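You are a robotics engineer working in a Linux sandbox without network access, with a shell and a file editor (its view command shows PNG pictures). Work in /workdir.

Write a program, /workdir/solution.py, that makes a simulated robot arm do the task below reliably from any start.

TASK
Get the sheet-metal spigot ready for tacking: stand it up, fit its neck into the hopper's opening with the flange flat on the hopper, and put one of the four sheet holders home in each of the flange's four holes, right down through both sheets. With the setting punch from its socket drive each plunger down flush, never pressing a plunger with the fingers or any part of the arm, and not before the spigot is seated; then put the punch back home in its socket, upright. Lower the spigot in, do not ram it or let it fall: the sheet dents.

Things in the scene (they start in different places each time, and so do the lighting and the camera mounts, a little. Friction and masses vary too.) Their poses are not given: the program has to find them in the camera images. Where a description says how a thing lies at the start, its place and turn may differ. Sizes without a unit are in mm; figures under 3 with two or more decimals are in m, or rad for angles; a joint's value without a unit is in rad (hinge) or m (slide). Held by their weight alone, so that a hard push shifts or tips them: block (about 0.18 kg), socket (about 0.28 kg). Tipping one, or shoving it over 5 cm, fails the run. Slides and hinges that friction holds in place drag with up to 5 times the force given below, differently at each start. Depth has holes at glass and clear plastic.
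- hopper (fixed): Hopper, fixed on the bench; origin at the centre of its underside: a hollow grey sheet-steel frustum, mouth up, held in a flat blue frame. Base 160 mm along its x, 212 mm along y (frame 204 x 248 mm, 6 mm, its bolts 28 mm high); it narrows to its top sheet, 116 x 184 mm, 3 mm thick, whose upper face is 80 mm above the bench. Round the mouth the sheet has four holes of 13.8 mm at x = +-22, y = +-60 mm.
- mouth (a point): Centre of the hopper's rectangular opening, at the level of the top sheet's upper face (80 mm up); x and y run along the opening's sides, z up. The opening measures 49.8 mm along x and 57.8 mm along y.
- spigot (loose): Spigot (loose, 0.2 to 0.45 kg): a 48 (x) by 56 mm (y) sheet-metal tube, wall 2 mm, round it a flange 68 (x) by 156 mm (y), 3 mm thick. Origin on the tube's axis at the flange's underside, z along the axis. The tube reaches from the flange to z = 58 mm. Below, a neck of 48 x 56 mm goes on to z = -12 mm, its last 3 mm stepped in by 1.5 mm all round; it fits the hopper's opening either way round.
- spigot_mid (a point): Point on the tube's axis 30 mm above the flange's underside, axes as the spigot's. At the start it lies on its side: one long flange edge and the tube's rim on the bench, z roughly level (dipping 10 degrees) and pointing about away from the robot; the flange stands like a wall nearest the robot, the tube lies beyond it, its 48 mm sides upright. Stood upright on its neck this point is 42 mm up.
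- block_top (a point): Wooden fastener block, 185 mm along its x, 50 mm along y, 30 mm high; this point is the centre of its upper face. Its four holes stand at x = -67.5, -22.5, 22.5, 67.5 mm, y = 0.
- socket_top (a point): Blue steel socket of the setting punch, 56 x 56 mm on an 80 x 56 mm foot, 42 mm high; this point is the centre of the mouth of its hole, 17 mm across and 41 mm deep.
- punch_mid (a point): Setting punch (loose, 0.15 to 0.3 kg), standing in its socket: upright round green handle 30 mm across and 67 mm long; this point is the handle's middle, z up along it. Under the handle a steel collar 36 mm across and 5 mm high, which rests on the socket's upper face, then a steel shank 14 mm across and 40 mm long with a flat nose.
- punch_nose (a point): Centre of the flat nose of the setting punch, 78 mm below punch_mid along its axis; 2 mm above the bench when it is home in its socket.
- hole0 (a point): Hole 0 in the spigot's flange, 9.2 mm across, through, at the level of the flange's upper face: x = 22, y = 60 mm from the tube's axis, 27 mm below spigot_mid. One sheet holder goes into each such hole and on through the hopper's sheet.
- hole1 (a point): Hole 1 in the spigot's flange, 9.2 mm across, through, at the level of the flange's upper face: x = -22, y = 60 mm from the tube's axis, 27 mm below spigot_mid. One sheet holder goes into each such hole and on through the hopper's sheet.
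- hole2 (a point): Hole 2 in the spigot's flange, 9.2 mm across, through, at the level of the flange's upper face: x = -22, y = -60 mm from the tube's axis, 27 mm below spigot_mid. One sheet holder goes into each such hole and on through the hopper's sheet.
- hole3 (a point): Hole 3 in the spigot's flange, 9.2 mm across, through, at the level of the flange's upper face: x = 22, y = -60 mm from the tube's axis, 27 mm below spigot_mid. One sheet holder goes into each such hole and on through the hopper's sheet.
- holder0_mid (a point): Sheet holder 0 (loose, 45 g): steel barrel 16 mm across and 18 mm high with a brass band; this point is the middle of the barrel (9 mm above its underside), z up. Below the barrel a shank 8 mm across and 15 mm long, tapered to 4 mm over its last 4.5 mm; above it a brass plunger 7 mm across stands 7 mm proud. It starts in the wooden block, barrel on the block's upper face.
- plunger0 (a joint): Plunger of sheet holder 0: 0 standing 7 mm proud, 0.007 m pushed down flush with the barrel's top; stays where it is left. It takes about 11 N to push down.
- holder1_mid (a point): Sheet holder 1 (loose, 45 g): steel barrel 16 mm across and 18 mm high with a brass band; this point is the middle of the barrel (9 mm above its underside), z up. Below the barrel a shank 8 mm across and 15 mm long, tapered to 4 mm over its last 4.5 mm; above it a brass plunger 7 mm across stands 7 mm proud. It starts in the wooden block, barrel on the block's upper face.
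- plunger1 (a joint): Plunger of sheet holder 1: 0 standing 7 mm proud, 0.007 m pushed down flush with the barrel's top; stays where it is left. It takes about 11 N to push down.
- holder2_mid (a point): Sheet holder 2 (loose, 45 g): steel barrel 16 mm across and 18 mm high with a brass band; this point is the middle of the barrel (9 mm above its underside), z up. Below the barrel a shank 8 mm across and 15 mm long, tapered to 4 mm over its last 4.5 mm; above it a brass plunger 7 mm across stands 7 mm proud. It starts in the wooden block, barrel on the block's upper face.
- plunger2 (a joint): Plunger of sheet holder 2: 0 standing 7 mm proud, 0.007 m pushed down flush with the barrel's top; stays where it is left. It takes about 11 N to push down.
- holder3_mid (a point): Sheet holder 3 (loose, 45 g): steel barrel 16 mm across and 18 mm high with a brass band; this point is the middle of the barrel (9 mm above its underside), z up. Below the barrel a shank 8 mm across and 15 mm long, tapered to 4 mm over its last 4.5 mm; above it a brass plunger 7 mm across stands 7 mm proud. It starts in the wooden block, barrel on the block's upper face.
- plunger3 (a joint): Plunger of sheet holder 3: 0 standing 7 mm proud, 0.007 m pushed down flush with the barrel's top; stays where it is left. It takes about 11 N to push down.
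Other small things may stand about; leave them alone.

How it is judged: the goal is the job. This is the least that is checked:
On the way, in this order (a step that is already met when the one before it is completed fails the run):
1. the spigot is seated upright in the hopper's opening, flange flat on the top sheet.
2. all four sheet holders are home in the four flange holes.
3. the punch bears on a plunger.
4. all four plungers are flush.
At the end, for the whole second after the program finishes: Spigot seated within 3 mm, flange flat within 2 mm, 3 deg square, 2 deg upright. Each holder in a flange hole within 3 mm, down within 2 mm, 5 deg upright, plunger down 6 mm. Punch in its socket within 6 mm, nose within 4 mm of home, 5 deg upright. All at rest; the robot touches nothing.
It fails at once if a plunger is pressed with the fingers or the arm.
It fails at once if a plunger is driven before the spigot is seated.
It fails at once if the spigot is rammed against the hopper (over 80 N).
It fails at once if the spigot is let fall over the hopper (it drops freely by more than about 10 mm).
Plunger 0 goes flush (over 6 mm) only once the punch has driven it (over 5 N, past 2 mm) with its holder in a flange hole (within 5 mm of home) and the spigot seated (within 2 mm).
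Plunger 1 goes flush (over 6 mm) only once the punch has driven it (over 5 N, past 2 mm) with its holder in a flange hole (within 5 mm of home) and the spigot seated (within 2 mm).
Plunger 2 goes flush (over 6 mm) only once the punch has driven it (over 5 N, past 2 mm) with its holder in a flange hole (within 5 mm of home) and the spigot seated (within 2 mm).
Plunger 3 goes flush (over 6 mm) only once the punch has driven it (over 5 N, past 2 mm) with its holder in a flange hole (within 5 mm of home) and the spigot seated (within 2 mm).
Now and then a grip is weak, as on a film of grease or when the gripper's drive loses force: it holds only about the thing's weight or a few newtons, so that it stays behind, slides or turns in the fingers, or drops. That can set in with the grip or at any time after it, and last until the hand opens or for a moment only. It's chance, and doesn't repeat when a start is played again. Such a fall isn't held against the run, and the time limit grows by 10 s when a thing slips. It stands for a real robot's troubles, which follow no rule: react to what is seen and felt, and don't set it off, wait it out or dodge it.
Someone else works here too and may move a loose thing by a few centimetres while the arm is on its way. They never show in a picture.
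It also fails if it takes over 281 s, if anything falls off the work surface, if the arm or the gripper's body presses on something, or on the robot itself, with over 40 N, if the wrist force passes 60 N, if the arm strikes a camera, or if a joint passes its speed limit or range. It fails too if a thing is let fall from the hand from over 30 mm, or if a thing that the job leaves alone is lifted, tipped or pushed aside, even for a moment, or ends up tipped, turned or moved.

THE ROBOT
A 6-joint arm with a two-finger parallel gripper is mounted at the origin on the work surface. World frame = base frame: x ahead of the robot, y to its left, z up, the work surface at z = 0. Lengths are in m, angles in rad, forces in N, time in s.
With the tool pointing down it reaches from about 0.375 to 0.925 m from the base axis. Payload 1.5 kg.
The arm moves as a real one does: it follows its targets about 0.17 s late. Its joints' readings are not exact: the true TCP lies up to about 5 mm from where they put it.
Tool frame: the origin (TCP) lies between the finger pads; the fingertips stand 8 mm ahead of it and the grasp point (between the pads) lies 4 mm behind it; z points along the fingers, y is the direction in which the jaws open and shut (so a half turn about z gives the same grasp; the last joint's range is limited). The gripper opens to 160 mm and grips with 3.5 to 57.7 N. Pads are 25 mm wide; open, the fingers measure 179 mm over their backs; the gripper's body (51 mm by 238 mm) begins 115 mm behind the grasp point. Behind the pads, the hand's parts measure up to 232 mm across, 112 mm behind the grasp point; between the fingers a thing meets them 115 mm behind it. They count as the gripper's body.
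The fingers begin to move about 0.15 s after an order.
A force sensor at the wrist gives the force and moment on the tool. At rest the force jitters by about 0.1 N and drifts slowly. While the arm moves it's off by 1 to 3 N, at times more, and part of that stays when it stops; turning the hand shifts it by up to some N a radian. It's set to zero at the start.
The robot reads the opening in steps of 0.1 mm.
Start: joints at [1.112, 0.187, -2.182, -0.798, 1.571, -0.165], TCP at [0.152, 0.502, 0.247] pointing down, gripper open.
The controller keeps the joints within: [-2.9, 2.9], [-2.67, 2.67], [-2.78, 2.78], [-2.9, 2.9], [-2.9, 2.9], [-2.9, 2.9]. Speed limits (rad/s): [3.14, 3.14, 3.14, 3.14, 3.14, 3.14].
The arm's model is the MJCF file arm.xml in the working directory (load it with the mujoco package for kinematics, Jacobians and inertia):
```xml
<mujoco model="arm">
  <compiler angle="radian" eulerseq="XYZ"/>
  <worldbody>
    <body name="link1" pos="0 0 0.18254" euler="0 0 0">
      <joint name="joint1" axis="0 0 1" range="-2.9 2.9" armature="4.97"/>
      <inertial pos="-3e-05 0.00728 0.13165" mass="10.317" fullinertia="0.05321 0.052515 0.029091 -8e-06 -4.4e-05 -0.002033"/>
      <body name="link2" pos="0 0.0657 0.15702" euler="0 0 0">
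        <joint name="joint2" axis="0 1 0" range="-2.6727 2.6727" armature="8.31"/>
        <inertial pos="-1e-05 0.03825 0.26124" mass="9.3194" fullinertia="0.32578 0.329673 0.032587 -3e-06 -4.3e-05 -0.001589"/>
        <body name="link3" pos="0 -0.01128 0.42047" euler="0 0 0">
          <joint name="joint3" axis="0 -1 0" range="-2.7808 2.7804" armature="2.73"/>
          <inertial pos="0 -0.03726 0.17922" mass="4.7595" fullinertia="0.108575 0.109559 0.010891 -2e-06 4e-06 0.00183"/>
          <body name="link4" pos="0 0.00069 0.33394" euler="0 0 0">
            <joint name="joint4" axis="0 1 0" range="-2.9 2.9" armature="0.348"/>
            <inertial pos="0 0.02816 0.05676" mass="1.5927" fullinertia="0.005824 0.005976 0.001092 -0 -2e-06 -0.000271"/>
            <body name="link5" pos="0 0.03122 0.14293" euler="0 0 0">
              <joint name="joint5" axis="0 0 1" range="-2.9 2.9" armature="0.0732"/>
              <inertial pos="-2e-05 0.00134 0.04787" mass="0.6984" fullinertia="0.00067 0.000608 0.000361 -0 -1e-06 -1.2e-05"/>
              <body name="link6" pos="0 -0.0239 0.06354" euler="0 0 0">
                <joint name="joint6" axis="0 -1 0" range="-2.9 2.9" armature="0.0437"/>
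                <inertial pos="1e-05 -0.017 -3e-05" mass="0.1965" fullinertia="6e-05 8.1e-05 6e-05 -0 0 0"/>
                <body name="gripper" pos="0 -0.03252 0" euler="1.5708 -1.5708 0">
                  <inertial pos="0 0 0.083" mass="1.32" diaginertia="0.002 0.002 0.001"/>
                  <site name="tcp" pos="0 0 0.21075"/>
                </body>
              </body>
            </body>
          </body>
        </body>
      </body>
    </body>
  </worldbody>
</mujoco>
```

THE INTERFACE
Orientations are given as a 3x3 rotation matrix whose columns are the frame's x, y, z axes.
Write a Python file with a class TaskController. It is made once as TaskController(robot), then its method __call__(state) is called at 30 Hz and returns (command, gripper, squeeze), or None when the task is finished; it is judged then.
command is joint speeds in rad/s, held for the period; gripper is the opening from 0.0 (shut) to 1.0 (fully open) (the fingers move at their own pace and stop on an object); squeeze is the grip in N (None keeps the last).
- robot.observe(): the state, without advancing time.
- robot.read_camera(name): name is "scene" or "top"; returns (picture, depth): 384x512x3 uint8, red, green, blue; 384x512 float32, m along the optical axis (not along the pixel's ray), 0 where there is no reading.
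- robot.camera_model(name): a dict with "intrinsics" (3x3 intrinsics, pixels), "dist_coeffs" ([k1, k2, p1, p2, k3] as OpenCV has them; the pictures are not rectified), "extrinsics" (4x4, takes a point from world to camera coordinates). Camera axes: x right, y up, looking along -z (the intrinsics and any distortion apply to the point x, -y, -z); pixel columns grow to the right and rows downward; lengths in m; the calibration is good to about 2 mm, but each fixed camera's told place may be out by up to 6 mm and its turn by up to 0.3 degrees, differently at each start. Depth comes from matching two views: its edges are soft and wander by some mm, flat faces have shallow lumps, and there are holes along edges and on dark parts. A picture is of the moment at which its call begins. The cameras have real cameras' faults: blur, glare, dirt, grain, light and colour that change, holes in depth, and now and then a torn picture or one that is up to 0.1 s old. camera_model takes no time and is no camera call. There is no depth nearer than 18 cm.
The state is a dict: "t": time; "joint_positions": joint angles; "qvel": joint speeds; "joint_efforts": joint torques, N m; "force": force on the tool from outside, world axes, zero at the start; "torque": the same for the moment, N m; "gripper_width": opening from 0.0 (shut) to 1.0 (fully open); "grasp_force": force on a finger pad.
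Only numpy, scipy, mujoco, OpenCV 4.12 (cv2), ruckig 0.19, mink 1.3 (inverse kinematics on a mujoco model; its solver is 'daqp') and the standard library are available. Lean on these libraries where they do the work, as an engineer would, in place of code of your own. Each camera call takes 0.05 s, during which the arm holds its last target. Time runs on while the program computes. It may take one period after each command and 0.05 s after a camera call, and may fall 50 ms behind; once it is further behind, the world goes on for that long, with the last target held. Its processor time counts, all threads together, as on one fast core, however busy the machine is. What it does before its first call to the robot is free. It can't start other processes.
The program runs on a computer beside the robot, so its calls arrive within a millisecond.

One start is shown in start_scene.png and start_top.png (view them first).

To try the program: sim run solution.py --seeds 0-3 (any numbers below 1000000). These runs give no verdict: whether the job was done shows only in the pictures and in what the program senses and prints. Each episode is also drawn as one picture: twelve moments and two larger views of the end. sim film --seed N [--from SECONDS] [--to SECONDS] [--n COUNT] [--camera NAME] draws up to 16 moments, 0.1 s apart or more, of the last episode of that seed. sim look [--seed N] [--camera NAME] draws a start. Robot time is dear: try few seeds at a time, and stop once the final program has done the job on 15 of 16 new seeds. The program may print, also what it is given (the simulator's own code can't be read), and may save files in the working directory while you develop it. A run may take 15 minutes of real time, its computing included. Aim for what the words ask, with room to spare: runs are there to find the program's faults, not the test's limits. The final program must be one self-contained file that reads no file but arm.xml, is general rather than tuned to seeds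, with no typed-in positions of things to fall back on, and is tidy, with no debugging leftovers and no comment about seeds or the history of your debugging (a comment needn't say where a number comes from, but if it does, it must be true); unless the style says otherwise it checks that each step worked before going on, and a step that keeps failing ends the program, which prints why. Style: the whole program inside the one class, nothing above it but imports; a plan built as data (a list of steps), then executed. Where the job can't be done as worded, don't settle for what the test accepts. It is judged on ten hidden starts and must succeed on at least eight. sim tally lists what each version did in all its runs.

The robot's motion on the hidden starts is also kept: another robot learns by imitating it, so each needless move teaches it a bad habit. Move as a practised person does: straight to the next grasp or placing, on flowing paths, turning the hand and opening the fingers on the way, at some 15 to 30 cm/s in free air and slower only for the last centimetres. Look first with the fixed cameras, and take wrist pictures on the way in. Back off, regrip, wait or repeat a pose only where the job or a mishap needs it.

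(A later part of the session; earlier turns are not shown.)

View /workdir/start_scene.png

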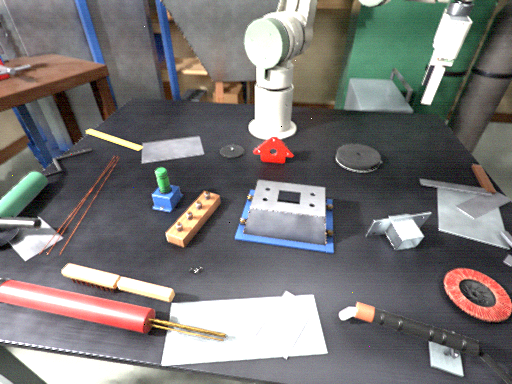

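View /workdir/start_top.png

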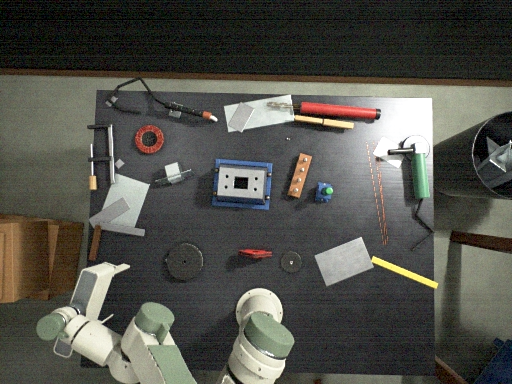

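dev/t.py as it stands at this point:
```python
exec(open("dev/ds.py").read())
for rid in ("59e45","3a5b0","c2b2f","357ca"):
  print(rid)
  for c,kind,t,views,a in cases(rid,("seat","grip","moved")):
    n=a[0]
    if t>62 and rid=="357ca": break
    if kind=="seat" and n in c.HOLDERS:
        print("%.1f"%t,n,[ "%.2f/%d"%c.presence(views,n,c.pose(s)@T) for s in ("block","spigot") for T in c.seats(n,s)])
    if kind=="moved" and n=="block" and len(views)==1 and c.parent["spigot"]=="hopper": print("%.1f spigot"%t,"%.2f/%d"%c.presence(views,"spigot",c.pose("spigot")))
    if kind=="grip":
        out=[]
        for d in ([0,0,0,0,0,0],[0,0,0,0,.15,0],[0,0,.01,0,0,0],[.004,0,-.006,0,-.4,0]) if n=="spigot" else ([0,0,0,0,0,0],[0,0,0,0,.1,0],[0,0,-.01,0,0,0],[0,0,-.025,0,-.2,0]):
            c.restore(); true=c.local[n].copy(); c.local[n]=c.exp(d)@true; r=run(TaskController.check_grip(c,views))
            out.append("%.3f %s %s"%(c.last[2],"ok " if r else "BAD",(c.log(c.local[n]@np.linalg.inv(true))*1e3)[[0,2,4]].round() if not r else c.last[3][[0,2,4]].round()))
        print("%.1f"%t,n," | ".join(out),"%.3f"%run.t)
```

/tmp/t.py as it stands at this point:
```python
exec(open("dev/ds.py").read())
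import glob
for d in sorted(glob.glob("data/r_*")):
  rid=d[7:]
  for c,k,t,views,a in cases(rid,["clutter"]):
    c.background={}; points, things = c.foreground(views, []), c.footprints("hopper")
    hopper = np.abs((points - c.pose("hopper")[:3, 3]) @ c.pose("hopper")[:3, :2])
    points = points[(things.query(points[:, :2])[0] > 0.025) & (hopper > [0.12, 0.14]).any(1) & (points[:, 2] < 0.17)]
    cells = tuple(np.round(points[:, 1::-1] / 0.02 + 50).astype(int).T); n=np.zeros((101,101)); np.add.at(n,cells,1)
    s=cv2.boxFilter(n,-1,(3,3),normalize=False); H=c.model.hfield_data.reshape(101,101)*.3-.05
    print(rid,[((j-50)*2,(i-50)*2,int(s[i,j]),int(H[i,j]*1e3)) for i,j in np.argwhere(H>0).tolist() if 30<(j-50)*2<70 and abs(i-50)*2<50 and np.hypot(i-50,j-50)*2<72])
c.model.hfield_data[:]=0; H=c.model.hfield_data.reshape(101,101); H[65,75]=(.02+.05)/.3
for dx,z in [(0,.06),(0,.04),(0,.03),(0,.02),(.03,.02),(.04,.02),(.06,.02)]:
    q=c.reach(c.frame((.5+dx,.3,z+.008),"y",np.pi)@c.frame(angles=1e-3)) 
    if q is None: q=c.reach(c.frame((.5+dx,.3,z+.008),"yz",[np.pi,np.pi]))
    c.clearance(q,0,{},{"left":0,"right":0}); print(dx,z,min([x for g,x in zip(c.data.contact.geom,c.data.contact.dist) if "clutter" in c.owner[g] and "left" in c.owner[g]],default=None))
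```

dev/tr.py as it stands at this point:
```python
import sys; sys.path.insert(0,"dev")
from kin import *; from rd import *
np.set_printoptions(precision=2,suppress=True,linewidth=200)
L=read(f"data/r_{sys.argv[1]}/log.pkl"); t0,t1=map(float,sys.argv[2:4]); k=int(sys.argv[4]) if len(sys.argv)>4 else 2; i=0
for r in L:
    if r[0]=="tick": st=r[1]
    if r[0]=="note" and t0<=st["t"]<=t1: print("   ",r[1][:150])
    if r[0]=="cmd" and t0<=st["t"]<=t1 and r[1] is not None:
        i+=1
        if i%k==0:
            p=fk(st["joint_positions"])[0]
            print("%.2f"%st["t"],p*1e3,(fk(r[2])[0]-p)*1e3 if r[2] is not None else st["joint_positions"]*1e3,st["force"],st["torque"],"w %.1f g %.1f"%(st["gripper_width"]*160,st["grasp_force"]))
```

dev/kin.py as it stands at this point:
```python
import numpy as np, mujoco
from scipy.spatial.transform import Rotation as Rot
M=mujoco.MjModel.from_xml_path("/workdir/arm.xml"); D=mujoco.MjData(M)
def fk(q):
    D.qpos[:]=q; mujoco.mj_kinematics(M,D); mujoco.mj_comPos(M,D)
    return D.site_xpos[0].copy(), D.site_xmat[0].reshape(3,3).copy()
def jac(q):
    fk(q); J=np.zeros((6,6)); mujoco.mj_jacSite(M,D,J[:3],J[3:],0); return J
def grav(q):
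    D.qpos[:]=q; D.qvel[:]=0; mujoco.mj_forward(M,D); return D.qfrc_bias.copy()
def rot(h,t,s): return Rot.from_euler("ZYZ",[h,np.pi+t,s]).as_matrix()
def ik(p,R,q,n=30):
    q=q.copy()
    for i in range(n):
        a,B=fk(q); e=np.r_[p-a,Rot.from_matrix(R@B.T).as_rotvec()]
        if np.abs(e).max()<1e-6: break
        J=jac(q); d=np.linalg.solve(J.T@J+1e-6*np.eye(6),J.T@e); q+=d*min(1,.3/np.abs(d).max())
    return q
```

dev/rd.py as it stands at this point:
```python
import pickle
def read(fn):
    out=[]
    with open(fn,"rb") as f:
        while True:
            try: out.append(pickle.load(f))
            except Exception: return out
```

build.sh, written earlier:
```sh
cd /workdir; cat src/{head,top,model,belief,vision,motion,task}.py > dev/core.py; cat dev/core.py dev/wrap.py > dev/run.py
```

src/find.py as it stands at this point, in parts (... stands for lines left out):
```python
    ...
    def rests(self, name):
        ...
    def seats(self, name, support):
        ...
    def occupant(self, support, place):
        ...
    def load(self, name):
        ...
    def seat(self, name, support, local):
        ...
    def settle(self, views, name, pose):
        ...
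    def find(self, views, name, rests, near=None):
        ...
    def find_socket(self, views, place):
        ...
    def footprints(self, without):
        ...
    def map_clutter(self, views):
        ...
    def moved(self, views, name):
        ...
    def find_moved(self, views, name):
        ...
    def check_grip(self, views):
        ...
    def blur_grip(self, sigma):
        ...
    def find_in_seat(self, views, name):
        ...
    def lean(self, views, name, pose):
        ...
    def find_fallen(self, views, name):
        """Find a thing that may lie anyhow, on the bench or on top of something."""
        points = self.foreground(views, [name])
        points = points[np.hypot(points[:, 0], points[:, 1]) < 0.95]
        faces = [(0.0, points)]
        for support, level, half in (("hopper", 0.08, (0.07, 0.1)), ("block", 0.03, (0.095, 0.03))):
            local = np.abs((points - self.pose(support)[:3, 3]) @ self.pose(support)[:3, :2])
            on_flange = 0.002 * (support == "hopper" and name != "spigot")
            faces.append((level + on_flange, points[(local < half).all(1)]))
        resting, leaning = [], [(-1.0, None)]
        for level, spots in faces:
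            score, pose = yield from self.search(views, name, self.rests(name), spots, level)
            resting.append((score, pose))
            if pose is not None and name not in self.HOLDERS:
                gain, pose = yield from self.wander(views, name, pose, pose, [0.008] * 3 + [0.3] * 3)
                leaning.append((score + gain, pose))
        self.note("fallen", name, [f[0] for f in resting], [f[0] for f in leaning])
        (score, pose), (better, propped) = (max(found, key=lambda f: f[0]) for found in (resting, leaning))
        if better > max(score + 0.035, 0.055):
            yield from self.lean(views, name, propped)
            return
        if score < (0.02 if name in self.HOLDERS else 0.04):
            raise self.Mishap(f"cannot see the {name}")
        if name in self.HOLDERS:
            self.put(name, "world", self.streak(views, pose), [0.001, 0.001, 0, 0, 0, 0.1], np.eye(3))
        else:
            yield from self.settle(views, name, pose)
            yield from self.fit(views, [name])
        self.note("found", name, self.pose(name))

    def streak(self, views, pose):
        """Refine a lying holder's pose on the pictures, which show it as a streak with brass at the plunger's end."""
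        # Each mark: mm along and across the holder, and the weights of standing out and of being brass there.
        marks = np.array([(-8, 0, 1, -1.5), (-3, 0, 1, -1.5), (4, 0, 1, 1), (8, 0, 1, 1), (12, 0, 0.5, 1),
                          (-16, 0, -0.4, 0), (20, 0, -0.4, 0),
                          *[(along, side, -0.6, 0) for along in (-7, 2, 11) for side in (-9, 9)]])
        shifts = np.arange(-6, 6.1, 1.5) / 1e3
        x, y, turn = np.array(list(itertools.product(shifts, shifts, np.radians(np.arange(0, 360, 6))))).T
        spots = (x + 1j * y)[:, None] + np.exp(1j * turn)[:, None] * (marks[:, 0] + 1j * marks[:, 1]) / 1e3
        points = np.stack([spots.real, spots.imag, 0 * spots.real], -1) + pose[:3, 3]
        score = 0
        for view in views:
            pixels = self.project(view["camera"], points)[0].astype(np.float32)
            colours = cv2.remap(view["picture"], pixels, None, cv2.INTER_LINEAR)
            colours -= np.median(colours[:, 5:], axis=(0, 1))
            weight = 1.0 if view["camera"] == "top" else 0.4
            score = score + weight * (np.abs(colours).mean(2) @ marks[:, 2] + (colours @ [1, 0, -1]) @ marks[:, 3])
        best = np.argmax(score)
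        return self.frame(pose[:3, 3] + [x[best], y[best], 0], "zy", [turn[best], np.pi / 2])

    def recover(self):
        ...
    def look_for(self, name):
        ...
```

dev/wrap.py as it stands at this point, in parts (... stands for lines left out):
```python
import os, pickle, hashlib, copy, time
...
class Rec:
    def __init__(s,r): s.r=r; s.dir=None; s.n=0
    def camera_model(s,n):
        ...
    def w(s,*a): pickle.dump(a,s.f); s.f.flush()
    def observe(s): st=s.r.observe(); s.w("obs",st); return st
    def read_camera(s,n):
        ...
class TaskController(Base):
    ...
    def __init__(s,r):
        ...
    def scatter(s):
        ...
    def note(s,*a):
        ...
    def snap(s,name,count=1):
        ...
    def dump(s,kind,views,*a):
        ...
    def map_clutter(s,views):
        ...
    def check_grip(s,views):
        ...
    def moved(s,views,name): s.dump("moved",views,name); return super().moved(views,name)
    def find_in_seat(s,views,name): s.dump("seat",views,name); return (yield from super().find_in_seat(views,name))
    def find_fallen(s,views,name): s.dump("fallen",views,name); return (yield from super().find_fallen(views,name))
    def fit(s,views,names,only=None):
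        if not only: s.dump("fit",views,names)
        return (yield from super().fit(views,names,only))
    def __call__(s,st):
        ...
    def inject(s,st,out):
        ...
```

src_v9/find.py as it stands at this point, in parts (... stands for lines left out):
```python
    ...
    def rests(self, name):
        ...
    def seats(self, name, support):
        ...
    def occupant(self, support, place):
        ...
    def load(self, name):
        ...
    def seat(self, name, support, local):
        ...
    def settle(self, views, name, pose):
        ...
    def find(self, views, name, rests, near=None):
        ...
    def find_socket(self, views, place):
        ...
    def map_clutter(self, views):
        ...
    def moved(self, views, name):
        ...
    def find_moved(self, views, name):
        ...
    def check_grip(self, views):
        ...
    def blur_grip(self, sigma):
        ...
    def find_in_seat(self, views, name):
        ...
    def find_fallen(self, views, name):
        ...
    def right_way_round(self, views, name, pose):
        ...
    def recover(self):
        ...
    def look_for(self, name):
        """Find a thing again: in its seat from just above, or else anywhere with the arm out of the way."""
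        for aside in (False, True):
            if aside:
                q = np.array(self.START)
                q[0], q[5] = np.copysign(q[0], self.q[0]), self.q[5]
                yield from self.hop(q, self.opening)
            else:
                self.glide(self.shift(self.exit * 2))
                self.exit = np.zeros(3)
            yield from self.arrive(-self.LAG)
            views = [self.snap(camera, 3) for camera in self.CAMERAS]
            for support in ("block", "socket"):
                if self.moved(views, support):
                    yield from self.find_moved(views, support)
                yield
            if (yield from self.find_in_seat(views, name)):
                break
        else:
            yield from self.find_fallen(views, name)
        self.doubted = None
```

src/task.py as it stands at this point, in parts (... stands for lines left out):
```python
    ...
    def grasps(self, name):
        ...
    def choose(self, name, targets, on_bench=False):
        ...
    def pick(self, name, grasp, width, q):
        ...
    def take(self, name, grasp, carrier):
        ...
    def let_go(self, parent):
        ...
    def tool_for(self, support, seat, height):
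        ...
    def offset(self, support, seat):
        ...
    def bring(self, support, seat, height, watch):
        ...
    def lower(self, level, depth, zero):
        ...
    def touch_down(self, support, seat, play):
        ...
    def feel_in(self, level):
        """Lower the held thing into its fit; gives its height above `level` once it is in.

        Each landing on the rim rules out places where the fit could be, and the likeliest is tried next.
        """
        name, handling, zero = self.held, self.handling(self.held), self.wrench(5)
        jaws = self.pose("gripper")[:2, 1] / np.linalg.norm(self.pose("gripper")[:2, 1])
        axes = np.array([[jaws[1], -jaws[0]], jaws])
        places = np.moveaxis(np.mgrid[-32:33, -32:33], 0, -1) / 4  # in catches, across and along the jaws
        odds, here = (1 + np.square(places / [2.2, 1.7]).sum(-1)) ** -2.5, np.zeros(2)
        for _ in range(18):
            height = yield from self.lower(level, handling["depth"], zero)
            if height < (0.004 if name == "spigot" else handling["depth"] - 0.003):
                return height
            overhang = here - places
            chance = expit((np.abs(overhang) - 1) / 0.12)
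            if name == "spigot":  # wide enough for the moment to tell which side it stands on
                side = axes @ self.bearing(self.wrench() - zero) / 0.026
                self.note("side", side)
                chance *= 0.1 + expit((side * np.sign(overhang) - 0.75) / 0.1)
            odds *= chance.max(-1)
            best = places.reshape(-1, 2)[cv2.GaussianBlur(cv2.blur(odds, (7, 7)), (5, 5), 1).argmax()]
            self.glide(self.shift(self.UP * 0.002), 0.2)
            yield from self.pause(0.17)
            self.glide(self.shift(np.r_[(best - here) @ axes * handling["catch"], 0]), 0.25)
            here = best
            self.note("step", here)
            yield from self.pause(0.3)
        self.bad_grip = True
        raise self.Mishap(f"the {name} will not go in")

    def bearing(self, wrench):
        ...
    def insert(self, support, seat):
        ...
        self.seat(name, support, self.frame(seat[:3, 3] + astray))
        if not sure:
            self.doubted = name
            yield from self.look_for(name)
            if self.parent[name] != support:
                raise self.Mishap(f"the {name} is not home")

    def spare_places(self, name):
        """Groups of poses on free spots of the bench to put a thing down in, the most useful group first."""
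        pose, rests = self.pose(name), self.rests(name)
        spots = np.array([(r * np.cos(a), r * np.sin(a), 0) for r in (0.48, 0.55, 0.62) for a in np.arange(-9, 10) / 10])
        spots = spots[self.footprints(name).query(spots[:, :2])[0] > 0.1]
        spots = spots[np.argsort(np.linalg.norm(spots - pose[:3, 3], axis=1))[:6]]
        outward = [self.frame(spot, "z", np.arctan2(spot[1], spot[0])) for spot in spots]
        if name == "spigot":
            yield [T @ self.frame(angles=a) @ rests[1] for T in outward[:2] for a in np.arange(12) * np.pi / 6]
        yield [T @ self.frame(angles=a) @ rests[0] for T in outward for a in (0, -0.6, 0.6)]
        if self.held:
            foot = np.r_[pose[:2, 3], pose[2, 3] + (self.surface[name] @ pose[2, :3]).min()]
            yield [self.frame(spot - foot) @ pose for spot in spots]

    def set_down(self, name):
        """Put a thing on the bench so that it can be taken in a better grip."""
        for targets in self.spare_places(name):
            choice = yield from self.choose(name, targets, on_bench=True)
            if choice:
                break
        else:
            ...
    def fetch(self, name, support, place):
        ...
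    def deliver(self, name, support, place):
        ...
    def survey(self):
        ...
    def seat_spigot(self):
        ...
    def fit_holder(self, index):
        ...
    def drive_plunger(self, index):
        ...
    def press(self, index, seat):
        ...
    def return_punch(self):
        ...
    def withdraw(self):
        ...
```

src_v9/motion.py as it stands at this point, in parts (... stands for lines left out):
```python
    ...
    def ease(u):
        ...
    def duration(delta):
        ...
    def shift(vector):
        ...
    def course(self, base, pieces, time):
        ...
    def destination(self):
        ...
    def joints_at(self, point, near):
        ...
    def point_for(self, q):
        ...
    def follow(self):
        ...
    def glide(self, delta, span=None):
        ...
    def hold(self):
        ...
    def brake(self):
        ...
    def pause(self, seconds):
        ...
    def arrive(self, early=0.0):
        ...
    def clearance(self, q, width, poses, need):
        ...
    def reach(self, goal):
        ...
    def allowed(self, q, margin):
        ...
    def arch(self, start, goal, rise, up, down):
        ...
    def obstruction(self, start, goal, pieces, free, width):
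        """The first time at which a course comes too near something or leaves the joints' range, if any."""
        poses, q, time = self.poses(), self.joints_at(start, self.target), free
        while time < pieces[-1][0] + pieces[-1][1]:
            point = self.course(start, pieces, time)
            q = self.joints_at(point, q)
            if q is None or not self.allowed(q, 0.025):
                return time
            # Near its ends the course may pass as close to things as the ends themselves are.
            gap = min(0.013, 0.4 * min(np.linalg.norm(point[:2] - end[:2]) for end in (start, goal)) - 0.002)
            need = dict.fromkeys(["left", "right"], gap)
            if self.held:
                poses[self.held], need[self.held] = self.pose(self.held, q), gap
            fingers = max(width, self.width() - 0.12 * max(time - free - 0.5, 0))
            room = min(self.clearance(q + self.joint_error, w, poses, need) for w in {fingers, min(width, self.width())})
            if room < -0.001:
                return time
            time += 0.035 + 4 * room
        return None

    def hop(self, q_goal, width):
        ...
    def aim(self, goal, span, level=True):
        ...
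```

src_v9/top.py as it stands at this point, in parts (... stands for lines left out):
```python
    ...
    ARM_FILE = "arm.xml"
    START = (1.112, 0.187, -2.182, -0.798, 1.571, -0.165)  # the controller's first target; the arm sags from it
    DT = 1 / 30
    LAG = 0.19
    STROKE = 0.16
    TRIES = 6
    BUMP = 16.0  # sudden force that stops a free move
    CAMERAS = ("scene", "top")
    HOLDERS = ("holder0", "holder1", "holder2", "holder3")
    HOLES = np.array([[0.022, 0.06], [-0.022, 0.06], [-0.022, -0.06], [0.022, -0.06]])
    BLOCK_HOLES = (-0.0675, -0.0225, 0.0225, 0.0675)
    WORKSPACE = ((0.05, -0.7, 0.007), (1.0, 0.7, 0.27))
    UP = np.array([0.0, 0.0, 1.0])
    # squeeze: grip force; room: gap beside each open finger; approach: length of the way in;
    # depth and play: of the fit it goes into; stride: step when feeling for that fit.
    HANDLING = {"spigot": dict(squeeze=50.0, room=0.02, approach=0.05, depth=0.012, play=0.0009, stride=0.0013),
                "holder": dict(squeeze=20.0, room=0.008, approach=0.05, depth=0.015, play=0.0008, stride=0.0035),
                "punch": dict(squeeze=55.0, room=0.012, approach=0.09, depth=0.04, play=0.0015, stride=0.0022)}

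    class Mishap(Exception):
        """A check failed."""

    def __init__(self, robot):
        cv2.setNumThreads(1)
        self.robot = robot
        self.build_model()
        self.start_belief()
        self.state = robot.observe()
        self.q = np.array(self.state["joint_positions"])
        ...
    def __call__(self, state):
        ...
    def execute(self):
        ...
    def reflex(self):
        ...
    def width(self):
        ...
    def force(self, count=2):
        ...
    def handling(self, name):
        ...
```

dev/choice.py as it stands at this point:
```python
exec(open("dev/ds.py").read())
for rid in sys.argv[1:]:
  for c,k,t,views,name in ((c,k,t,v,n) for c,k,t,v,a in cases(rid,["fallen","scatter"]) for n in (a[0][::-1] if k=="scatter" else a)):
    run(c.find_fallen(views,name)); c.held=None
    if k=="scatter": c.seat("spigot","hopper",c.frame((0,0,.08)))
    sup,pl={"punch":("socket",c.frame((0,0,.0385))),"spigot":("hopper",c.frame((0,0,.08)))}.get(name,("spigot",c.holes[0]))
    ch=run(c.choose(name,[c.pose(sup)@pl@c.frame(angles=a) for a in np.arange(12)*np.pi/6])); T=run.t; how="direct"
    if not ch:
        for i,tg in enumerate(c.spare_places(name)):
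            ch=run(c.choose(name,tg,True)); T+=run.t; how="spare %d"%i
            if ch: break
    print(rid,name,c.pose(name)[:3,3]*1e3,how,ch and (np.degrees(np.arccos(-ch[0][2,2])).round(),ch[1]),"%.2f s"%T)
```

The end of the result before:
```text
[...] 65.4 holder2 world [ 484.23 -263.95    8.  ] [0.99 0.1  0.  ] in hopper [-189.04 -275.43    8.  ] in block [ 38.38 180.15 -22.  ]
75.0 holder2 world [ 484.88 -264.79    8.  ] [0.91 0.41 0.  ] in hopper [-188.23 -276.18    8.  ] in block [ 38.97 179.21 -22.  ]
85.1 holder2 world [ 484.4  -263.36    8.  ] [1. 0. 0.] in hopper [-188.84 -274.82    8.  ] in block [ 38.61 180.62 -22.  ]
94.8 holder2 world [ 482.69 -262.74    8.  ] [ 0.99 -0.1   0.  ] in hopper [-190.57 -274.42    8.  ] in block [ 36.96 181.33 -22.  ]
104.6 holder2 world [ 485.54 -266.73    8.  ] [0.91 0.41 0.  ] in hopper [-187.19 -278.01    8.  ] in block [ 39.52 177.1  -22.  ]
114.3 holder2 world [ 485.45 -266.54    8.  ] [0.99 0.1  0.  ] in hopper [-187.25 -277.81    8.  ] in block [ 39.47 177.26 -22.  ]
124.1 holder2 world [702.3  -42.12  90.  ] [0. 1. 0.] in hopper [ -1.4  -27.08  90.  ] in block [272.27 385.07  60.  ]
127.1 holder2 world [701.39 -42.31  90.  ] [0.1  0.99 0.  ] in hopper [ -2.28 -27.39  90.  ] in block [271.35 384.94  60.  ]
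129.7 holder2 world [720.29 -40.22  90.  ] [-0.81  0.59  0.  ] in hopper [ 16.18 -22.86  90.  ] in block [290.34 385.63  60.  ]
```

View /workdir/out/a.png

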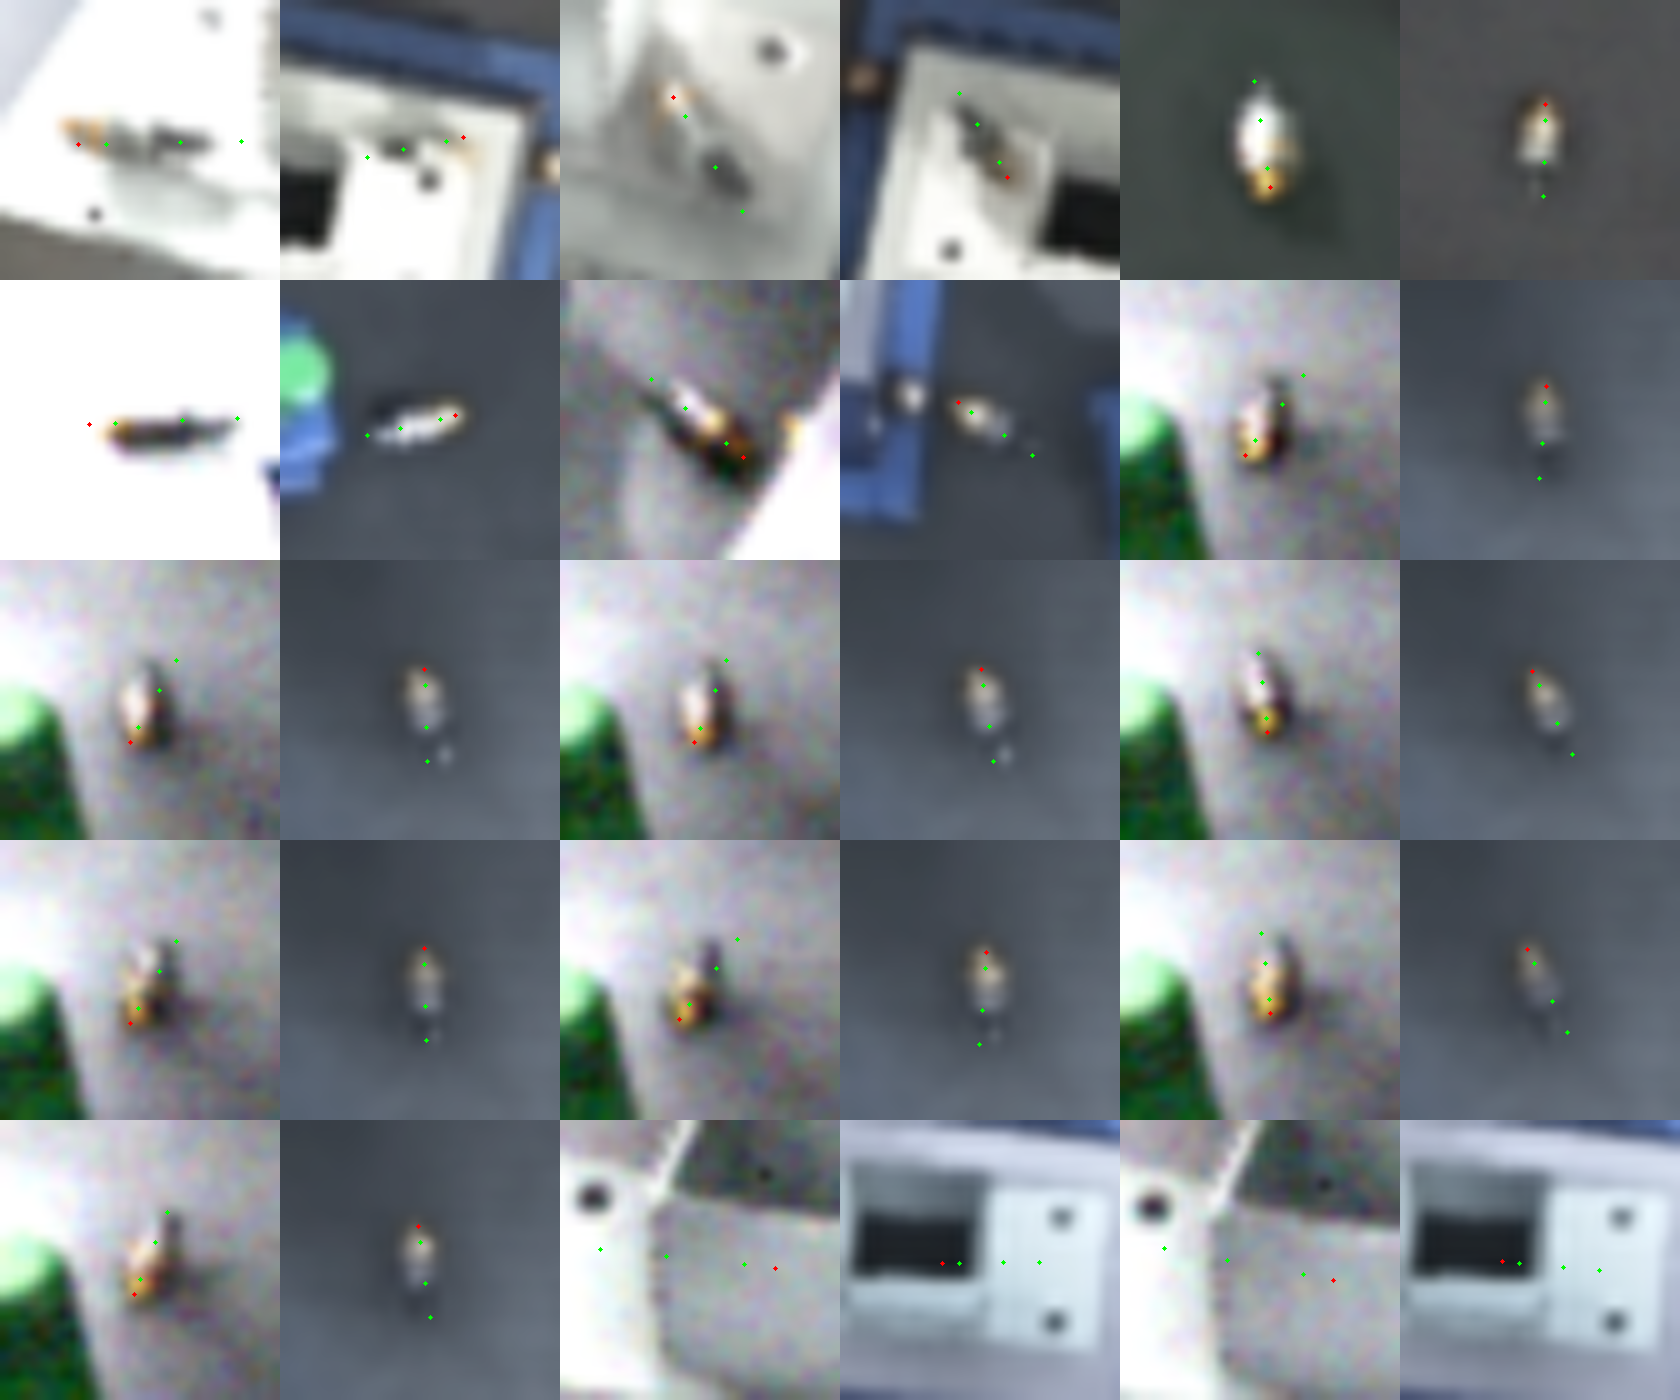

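```bash
cd /workdir && python - <<'E'
exec(open("dev/ed.py").read())
sub("find",'''        return self.frame(pose[:3, 3] + [x[best], y[best], 0], "zy", [turn[best], np.pi / 2])''','''        return score[best], self.frame(pose[:3, 3] + [x[best], y[best], 0], "zy", [turn[best], np.pi / 2])''')
sub("find","self.streak(views, pose),","self.streak(views, pose)[1],")
E
bash dev/build.sh; cat > /tmp/t.py <<'E'
exec(open("dev/ds.py").read())
for rid in ["drop1","drop2","drop3"]:
  for c,k,t,views,a in cases(rid,["fallen"]):
    name=a[0]; points=c.foreground(views,[name]); points = points[np.hypot(points[:, 0], points[:, 1]) < 0.95]
    local = np.abs((points - c.pose("hopper")[:3, 3]) @ c.pose("hopper")[:3, :2]); out=[]
    for level,pts in ((0,points),(.082,points[(local<(.07,.1)).all(1)])):
        for i in range(3 if level==0 else 2):
            s,P=run(c.search(views,name,c.rests(name),pts,level))
            if P is None: break
            st,P2=c.streak(views,P); poses={**c.poses(),name:c.frame((0,0,.003))@P2}
            c.clearance(c.q,.05,poses,{}); r=min([d for g,d in zip(c.data.contact.geom,c.data.contact.dist) if name in c.owner[g] and "clutter" not in c.owner[g]])
            out.append("(%d,%d) %.2f %d %.0f p%.2f"%(*P[:2,3]*1e3,s,st,r*1e3,c.presence(views,name,P2)[0])); pts=pts[np.linalg.norm(pts[:,:2]-P[:2,3],axis=1)>.03]
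    print(rid,"%.0f"%t," | ".join(out))
E
python /tmp/t.py; python dev/tr.py drop2 56.9 57.6 2;python dev/tr.py drop2 29.7 30.3 2; python dev/tr.py drop3 28.2 29.4 3
```

```text
drop1 23 (605,-129) 0.16 373 -1 p0.63 | (247,-121) 0.14 83 3 p0.58 | (505,-207) 0.10 324 -8 p0.36 | (592,29) 0.04 61 -3 p0.15 | (641,13) 0.02 34 -14 p0.12
drop1 25 (601,-129) 0.22 357 -2 p0.65 | (472,-157) 0.12 344 -15 p0.40 | (601,-191) 0.10 331 -8 p0.44 | (594,7) 0.03 224 -18 p0.47 | (624,48) 0.03 277 -18 p0.00
drop1 28 (601,-130) 0.25 346 -1 p0.75 | (575,-137) 0.10 325 -15 p0.27 | (480,-158) 0.10 359 -15 p0.39 | (599,26) 0.04 140 -18 p0.00 | (622,54) 0.03 215 -14 p0.31
drop1 30 (603,-129) 0.24 360 -2 p0.64 | (615,-188) 0.13 358 -8 p0.19 | (479,-158) 0.09 355 -15 p0.30 | (634,-1) 0.06 232 -17 p0.14 | (600,0) 0.02 361 -16 p0.55
drop1 33 (600,-130) 0.17 351 -1 p0.65 | (601,-191) 0.12 340 -8 p0.47 | (479,-158) 0.10 348 -15 p0.46 | (634,-1) 0.06 225 -17 p0.14 | (589,13) 0.05 152 -18 p0.27
drop2 22 (434,-189) 0.10 336 -12 p0.52 | (544,33) 0.07 86 -15 p0.51 | (528,-350) 0.07 168 -12 p0.61 | (634,-41) 0.15 334 2 p0.56 | (588,15) 0.06 154 -18 p0.46
drop2 35 (549,-203) 0.13 368 -9 p0.38 | (482,-155) 0.10 328 -15 p0.47 | (607,-189) 0.09 380 -10 p0.23 | (645,73) 0.18 266 2 p0.68 | (623,58) 0.05 101 -6 p0.44
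drop2 49 (552,295) 0.21 705 3 p0.72 | (459,-161) 0.10 366 -15 p0.24 | (440,-185) 0.08 315 -13 p0.31 | (600,0) 0.04 379 -16 p1.16 | (606,54) 0.04 261 -17 p0.16
drop3 20 (603,-316) 0.25 593 3 p0.77 | (476,-418) 0.08 140 -15 p0.23 | (431,-486) 0.08 249 -3 p0.33 | (720,-45) 0.09 158 -16 p0.32 | (690,12) 0.02 168 -16 p0.22
drop3 41 (628,-160) 0.16 480 3 p0.59 | (474,-421) 0.09 149 -15 p0.32 | (431,-484) 0.07 186 -5 p0.24 | (707,-48) 0.11 156 -14 p0.29 | (735,44) 0.08 226 -12 p0.09
drop3 53 (487,-266) 0.11 247 3 p0.58 | (429,-486) 0.11 176 -4 p0.32 | (509,-473) 0.07 257 -8 p0.18 | (714,-46) 0.11 102 -14 p0.65 | (734,44) 0.07 231 -14 p0.05
drop3 63 (482,-265) 0.12 329 3 p0.56 | (429,-487) 0.12 179 -5 p0.39 | (599,-215) 0.07 168 -14 p0.63 | (736,44) 0.07 234 -14 p0.07 | (705,-48) 0.04 169 -14 p0.23
drop3 65 (484,-265) 0.16 383 3 p0.63 | (431,-486) 0.10 182 -4 p0.38 | (591,-212) 0.06 181 -14 p0.70 | (716,-44) 0.11 151 -17 p0.29 | (736,44) 0.07 234 -11 p0.10
drop3 75 (484,-263) 0.12 355 3 p0.63 | (601,-215) 0.09 176 -14 p0.54 | (614,-276) 0.08 308 -10 p0.44 | (717,-46) 0.11 106 -15 p0.33 | (683,-37) 0.09 91 -10 p0.34
drop3 85 (484,-264) 0.13 295 3 p0.63 | (613,-276) 0.09 311 -10 p0.69 | (546,-421) 0.09 328 -15 p0.19 | (736,44) 0.07 227 -11 p0.09 | (712,-47) 0.08 110 -14 p0.29
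drop3 95 (485,-265) 0.15 370 3 p0.46 | (503,-420) 0.11 167 -15 p0.20 | (618,-273) 0.07 342 -6 p0.94 | (708,-48) 0.11 155 -14 p0.26 | (734,44) 0.06 229 -14 p0.08
drop3 105 (487,-265) 0.14 226 3 p0.59 | (547,-430) 0.06 287 -13 p0.13 | (474,-420) 0.06 147 -15 p0.22 | (712,-46) 0.10 151 -15 p0.34 | (734,43) 0.09 223 -14 p0.05
drop3 114 (486,-265) 0.14 314 3 p0.59 | (424,-486) 0.09 175 -6 p0.50 | (586,-216) 0.08 203 -13 p0.59 | (707,-48) 0.11 163 -14 p0.19 | (734,41) 0.06 230 -13 p0.02
drop3 124 (484,-265) 0.11 328 3 p0.49 | (429,-487) 0.08 177 -5 p0.25 | (547,-427) 0.08 326 -13 p0.11 | (708,-48) 0.12 161 -14 p0.25 | (733,44) 0.07 229 -12 p0.15
drop3 127 (609,-275) 0.09 304 -10 p0.50 | (363,-448) 0.08 288 -11 p0.25 | (600,-215) 0.06 174 -14 p0.49 | (707,-48) 0.11 159 -14 p0.22 | (733,44) 0.10 240 -14 p0.17
drop3 130 (483,-264) 0.08 351 3 p0.56 | (429,-487) 0.07 177 -5 p0.35 | (587,-241) 0.07 145 -10 p0.58 | (714,-46) 0.10 109 -17 p0.34 | (735,44) 0.09 240 -14 p0.16
56.94 [653.25  90.7  112.69] [-0.27  0.14 -2.87] [ 2.58  0.59 -0.54] [ 0.86 -0.04 -0.  ] w 14.2 g 19.7
57.01 [653.25  90.71 111.75] [-0.27  0.13 -2.85] [ 2.59  0.43 -0.58] [ 0.87 -0.06 -0.01] w 14.2 g 19.7
57.08 [653.22  90.7  110.77] [-0.24  0.14 -2.81] [ 2.5   0.62 -0.69] [ 0.84 -0.04 -0.01] w 14.2 g 19.7
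57.14 [653.21  90.7  109.84] [-0.24  0.14 -2.95] [ 1.98  0.7  -0.65] [ 0.84 -0.05 -0.01] w 14.2 g 19.7
57.21 [653.3   90.62 109.02] [-0.32  0.22 -3.73] [1.59 0.61 0.2 ] [ 0.68  0.07 -0.07] w 14.2 g 19.7
57.27 [653.83  90.42 108.69] [-0.87  0.42 -0.23] [0.75 0.62 3.12] [ 0.27  0.3  -0.21] w 14.2 g 19.6
57.34 [654.75  90.15 108.65] [-1.77  0.69 -0.21] [1.08 1.2  6.8 ] [-0.31  0.53 -0.31] w 14.2 g 19.6
57.41 [654.79  90.08 108.72] [-1.81  0.75 -0.28] [1.42 0.44 5.8 ] [-0.18  0.35 -0.19] w 14.2 g 19.7
57.48 [654.74  90.2  108.88] [-1.76  0.64 -0.47] [2.   0.29 4.38] [ 0.03  0.21 -0.08] w 14.2 g 19.7
    57.51 lower holder3 11.762 [-0.09 -0.12  4.92]
57.54 [654.57  90.24 108.96] [-1.6   0.6  -0.54] [2.72 0.16 3.46] [0.14 0.03 0.02] w 14.2 g 19.7
29.74 [653.4   90.65 111.9 ] [-0.23  0.12 -2.8 ] [ 2.39  0.33 -0.74] [ 0.75 -0.01 -0.02] w 15.0 g 17.8
29.81 [653.43  90.68 110.99] [-0.25  0.09 -2.95] [ 2.32  0.15 -0.87] [ 0.74 -0.    0.  ] w 15.0 g 17.8
29.88 [653.55  90.46 110.24] [-0.37  0.31 -3.8 ] [2.05 0.38 0.76] [ 0.52  0.11 -0.04] w 15.0 g 17.8
29.94 [654.22  90.26 110.01] [-1.06  0.51 -0.23] [1.79 0.09 2.91] [ 0.23  0.24 -0.11] w 15.0 g 17.9
30.01 [655.    89.98 109.75] [-1.82  0.79 -0.01] [1.49 0.39 6.19] [-0.27  0.43 -0.19] w 14.9 g 17.9
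30.07 [654.94  89.95 109.75] [-1.77  0.82 -0.03] [1.78 0.28 4.69] [-0.12  0.25 -0.1 ] w 15.0 g 18.1
30.14 [654.86  90.13 109.91] [-1.68  0.64 -0.25] [2.81 0.36 3.19] [ 0.12 -0.05  0.08] w 15.0 g 18.3
    30.18 lower holder3 11.704 [0.58 0.16 3.59]
30.21 [654.51  90.3  109.96] [-1.34  0.47 -0.29] [3.11 0.23 2.74] [ 0.2  -0.08  0.1 ] w 15.0 g 18.3
30.27 [654.24  90.37 109.96] [-1.06  0.4  -0.3 ] [3.12 0.06 2.44] [ 0.18 -0.08  0.12] w 15.0 g 18.3
28.27 [740.45  51.32 111.72] [-0.26 -0.02 -2.93] [ 3.12 -0.63 -0.75] [ 0.81 -0.3   0.04] w 14.2 g 20.0
28.38 [740.4   51.35 110.26] [-0.21 -0.06 -2.87] [ 2.95 -1.36 -0.54] [ 0.82 -0.28  0.04] w 14.2 g 20.0
28.48 [740.41  51.34 108.83] [-0.22 -0.04 -2.97] [ 2.67 -0.68 -0.66] [ 0.82 -0.3   0.04] w 14.2 g 20.0
28.57 [740.47  51.5  107.46] [-0.28 -0.2  -4.07] [ 2.62 -0.37 -0.18] [ 0.86 -0.29  0.04] w 14.2 g 20.0
28.68 [740.61  51.53 105.79] [-0.42 -0.23 -4.6 ] [ 2.59 -0.75 -0.42] [ 0.9  -0.29  0.04] w 14.2 g 20.0
28.77 [740.39  51.53 103.26] [-0.2  -0.23 -3.49] [ 1.88 -0.65 -0.38] [ 0.91 -0.3   0.06] w 14.2 g 20.0
28.88 [740.13  51.4  100.99] [ 0.06 -0.1  -2.32] [ 2.89 -0.35 -0.52] [ 0.91 -0.3   0.03] w 14.2 g 20.0
28.98 [740.23  51.41  99.69] [-0.04 -0.11 -2.13] [ 2.87 -0.53 -0.47] [ 0.88 -0.25 -0.  ] w 14.2 g 20.2
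29.07 [740.86  51.07  99.55] [-0.67  0.23 -3.09] [ 2.08 -0.7   1.94] [ 0.5  -0.06 -0.09] w 14.2 g 21.1
29.18 [741.36  50.92  99.35] [-1.16  0.38 -0.14] [ 1.08 -0.6   5.08] [ 0.09  0.17 -0.22] w 14.2 g 22.4
29.27 [741.35  50.9   99.36] [-1.16  0.4  -0.21] [ 2.02 -0.5   4.62] [ 0.15  0.08 -0.14] w 14.2 g 22.2
    29.34 lower holder3 3.410 [-0.21  0.12  4.38]
29.38 [741.2   51.03  99.47] [-1.01  0.27 -0.33] [ 3.34 -1.25  2.94] [ 0.23 -0.29  0.11] w 14.2 g 21.9
```

```bash
cd /workdir && cat > /tmp/t.py <<'E'
import sys,glob; sys.path.insert(0,"dev")
from kin import *; from rd import *
np.set_printoptions(precision=1,suppress=True,linewidth=200)
for d in sorted(glob.glob("data/r_*"))+sorted(glob.glob("data/old/*")):
    hist=[]
    for r in read(d+"/log.pkl"):
        if r[0]=="tick": hist.append(r[1])
        if r[0]=="note" and r[1].split()[1]=="lower" and "holder" in r[1]:
            h=float(r[1].split()[3]); H=hist[-75:]; z=np.array([fk(s["joint_positions"])[0][2] for s in H])*1e3; z+=h-z[-1]
            F=np.array([s["force"] for s in H]); m0=(z>16)&(z<22)
            if not m0.any(): continue
            F-=F[m0].mean(0); m=(z>7)&(z<16)
            if m.any():
                i=np.linalg.norm(F*m[:,None],axis=1).argmax()
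                if np.linalg.norm(F[i])>2: print(d[-5:],r[1][:28],"peak at %.1f"%z[i],F[i])
E
python /tmp/t.py
```

```text
c8465 30.18 lower holder3 11.704 [ peak at 11.5 [-1.   0.1  6.9]
c8465 57.51 lower holder3 11.762 [ peak at 11.5 [-1.   0.8  7.8]
drop2 30.18 lower holder3 11.704 [ peak at 11.5 [-1.   0.1  6.9]
drop2 57.51 lower holder3 11.762 [ peak at 11.5 [-1.   0.8  7.8]
```

```bash
cd /workdir && python - <<'E'
exec(open("dev/ed.py").read())
between("find","    def find_fallen(","    def streak(",'''    def faces(self, views, name):
        """The level faces that a fallen thing may have come to rest on, each with the unexplained points over it."""
        points = self.foreground(views, [name])
        yield 0.0, points[np.hypot(points[:, 0], points[:, 1]) < 0.95]
        hopper = 0.08 if name == "spigot" else 0.082  # between the top sheet and the flange, once that is there
        for support, level, half in (("hopper", hopper, (0.07, 0.1)), ("block", 0.03, (0.095, 0.03))):
            local = np.abs((points - self.pose(support)[:3, 3]) @ self.pose(support)[:3, :2])
            yield level, points[(local < half).all(1)]

    def find_fallen(self, views, name):
        """Find the spigot or the punch, lying on a level face or propped up anyhow."""
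        resting, leaning = [(-1.0, None)], [(-1.0, None)]
        for level, points in self.faces(views, name):
            score, pose = yield from self.search(views, name, self.rests(name), points, level)
            if pose is not None:
                resting.append((score, pose))
                gain, pose = yield from self.wander(views, name, pose, pose, [0.008] * 3 + [0.3] * 3)
                leaning.append((score + gain, pose))
        self.note("fallen", name, [f[0] for f in resting], [f[0] for f in leaning])
        (score, pose), (better, propped) = (max(found, key=lambda f: f[0]) for found in (resting, leaning))
        if better > max(score + 0.035, 0.055):
            yield from self.lean(views, name, propped)
        elif score > 0.04:
            yield from self.settle(views, name, pose)
            yield from self.fit(views, [name])
        else:
            raise self.Mishap(f"cannot see the {name}")
        self.note("found", name, self.pose(name))

    def find_fallen_holder(self, views, name):
        """Find a lying holder. Soft depth edges look much like one, but those would lie inside something else."""
        found = []
        for level, points in self.faces(views, name):
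            for _ in range(4):
                score, pose = yield from self.search(views, name, self.rests(name), points, level)
                if score < 0.03:
                    break
                points = points[np.linalg.norm(points[:, :2] - pose[:2, 3], axis=1) > 0.025]
                showing, pose = self.streak(views, pose)
                raised = {**self.poses(), name: self.frame(self.UP * 0.003) @ pose}
                if self.clearance(self.q, self.width(), raised, {name: 0.0}) > -0.003:
                    found.append((score * showing, pose))
        if not found:
            raise self.Mishap(f"cannot see the {name}")
        self.put(name, "world", max(found, key=lambda f: f[0])[1], [0.001, 0.001, 0, 0, 0, 0.1], np.eye(3))
        self.note("found", name, [f[0] for f in found], self.pose(name)[:3, 2:].T)

''')
sub("find","            yield from self.find_fallen(views, name)\n","            yield from (self.find_fallen_holder if name in self.HOLDERS else self.find_fallen)(views, name)\n")
sub("find",'''"""Refine a lying holder's pose on the pictures, which show it as a streak with brass at the plunger's end."""''','''"""Score and refined pose of a lying holder, which the pictures show as a streak with brass at one end."""''')
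between("task","    def spare_places(","        if self.held:\n            foot",'''    def spare_places(self, name):
        """Groups of poses on free spots of the bench to put a thing down in, the most useful group first."""
        pose, rests, others = self.pose(name), self.rests(name), self.footprints(name)
        spots = np.array([(r * np.cos(a), r * np.sin(a), 0) for r in (0.48, 0.55, 0.62)
                          for a in np.arange(-9, 10) / 10])
        spots = spots[others.query(spots[:, :2])[0] > 0.1]
        spots = spots[np.argsort(np.linalg.norm(spots - pose[:3, 3], axis=1))]
        outward = [self.frame(spot, "z", np.arctan2(spot[1], spot[0])) for spot in spots]
        if name == "spigot":
            yield [T @ self.frame(angles=a) @ rests[1] for T in outward[:2] for a in np.arange(12) * np.pi / 6]
        # Lying down, it needs a free lane beyond its upper end for the slanting hand.
        lane = np.outer([0.07, 0.14, 0.21], [1, 0])
        lying = [T @ self.frame(angles=a) for T in outward for a in (0, -0.6, 0.6)]
        yield [T @ rests[0] for T in lying if np.linalg.norm(T[:2, 3] - pose[:2, 3]) > 0.05
               and others.query(lane @ T[:2, :2].T + T[:2, 3])[0].min() > 0.14][:18]
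''')
sub("task","for spot in spots]\n\n    def set_down","for spot in spots[:6]]\n\n    def set_down")
sub("task",'''if height < (0.004 if name == "spigot" else handling["depth"] - 0.003):''','''if height < handling["inside"]:''')
between("top","    # squeeze: grip force","    class Mishap",'''    # squeeze: grip force; room: gap beside each open finger; approach: length of the way in;
    # depth and play: of the fit it goes into; catch: how far off it may come down and still go in;
    # inside: the height above home at which it is surely past the rim.
    HANDLING = {
        "spigot": dict(squeeze=50, room=0.02, approach=0.05, depth=0.012, play=0.0009, catch=0.0009, inside=0.004),
        "holder": dict(squeeze=20, room=0.008, approach=0.05, depth=0.015, play=0.0008, catch=0.0012, inside=0.0085),
        "punch": dict(squeeze=55, room=0.012, approach=0.09, depth=0.04, play=0.0015, catch=0.0013, inside=0.03),
    }

''')
s=open("dev/wrap.py").read()
s=s.replace("    def fit(s,",'    def find_fallen_holder(s,views,name): s.dump("fallen",views,name); return (yield from super().find_fallen_holder(views,name))\n    def fit(s,')
open("dev/wrap.py","w").write(s)
E
sed -i 's/run(c.find_fallen(views,name))/run((c.find_fallen_holder if "holder" in name else c.find_fallen)(views,name))/' dev/fallen.py dev/choice.py
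bash dev/build.sh; python dev/choice.py drop1 drop2 drop3
```

```text
drop1 holder3 [ 601.02 -128.01    8.  ] spare 0 (np.float64(90.0), 0.018) 0.25 s
drop1 holder3 [ 600.37 -128.29    8.  ] spare 0 None 0.27 s
drop1 holder3 [ 601.47 -128.51    8.  ] spare 0 (np.float64(90.0), 0.018) 0.23 s
drop1 holder3 [ 600.66 -128.34    8.  ] spare 0 None 0.27 s
drop1 holder3 [ 602.06 -128.76    8.  ] spare 0 (np.float64(90.0), 0.018) 0.22 s
drop2 holder3 [640.07 -35.1   90.  ] direct (np.float64(35.0), 0.015) 0.29 s
drop2 holder3 [648.18  73.8   90.  ] spare 0 (np.float64(90.0), 0.015) 0.25 s
drop2 holder3 [551.29 294.35   8.  ] direct (np.float64(40.0), 0.015) 0.22 s
drop3 holder3 [ 603.36 -317.61    8.  ] direct (np.float64(40.0), 0.015) 0.23 s
drop3 holder2 [ 631.28 -158.73    8.  ] spare 0 (np.float64(90.0), 0.015) 0.30 s
drop3 holder2 [ 485.67 -263.04    8.  ] spare 0 (np.float64(90.0), 0.015) 0.30 s
drop3 holder2 [ 484.04 -263.62    8.  ] spare 0 (np.float64(90.0), 0.015) 0.34 s
drop3 holder2 [ 484.23 -263.95    8.  ] spare 0 (np.float64(90.0), 0.015) 0.33 s
drop3 holder2 [ 484.88 -264.79    8.  ] spare 0 (np.float64(90.0), 0.015) 0.38 s
drop3 holder2 [ 484.4  -263.36    8.  ] spare 0 (np.float64(90.0), 0.015) 0.35 s
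drop3 holder2 [ 482.69 -262.74    8.  ] spare 0 (np.float64(90.0), 0.015) 0.35 s
drop3 holder2 [ 485.54 -266.73    8.  ] spare 0 (np.float64(90.0), 0.015) 0.39 s
drop3 holder2 [ 485.45 -266.54    8.  ] spare 0 (np.float64(90.0), 0.015) 0.35 s
drop3 holder2 [ 484.61 -262.29    8.  ] spare 0 (np.float64(90.0), 0.015) 0.33 s
Traceback (most recent call last):
  File "/workdir/dev/choice.py", line 4, in <module>
    run((c.find_fallen_holder if "holder" in name else c.find_fallen)(views,name)); c.held=None
    ~~~^^^^^^^^^^^^^^^^^^^^^^^^^^^^^^^^^^^^^^^^^^^^^^^^^^^^^^^^^^^^^^^^^^^^^^^^^^^
  File "<string>", line 4, in run
  File "<string>", line 1113, in find_fallen_holder
TaskController.Mishap: cannot see the holder2
```

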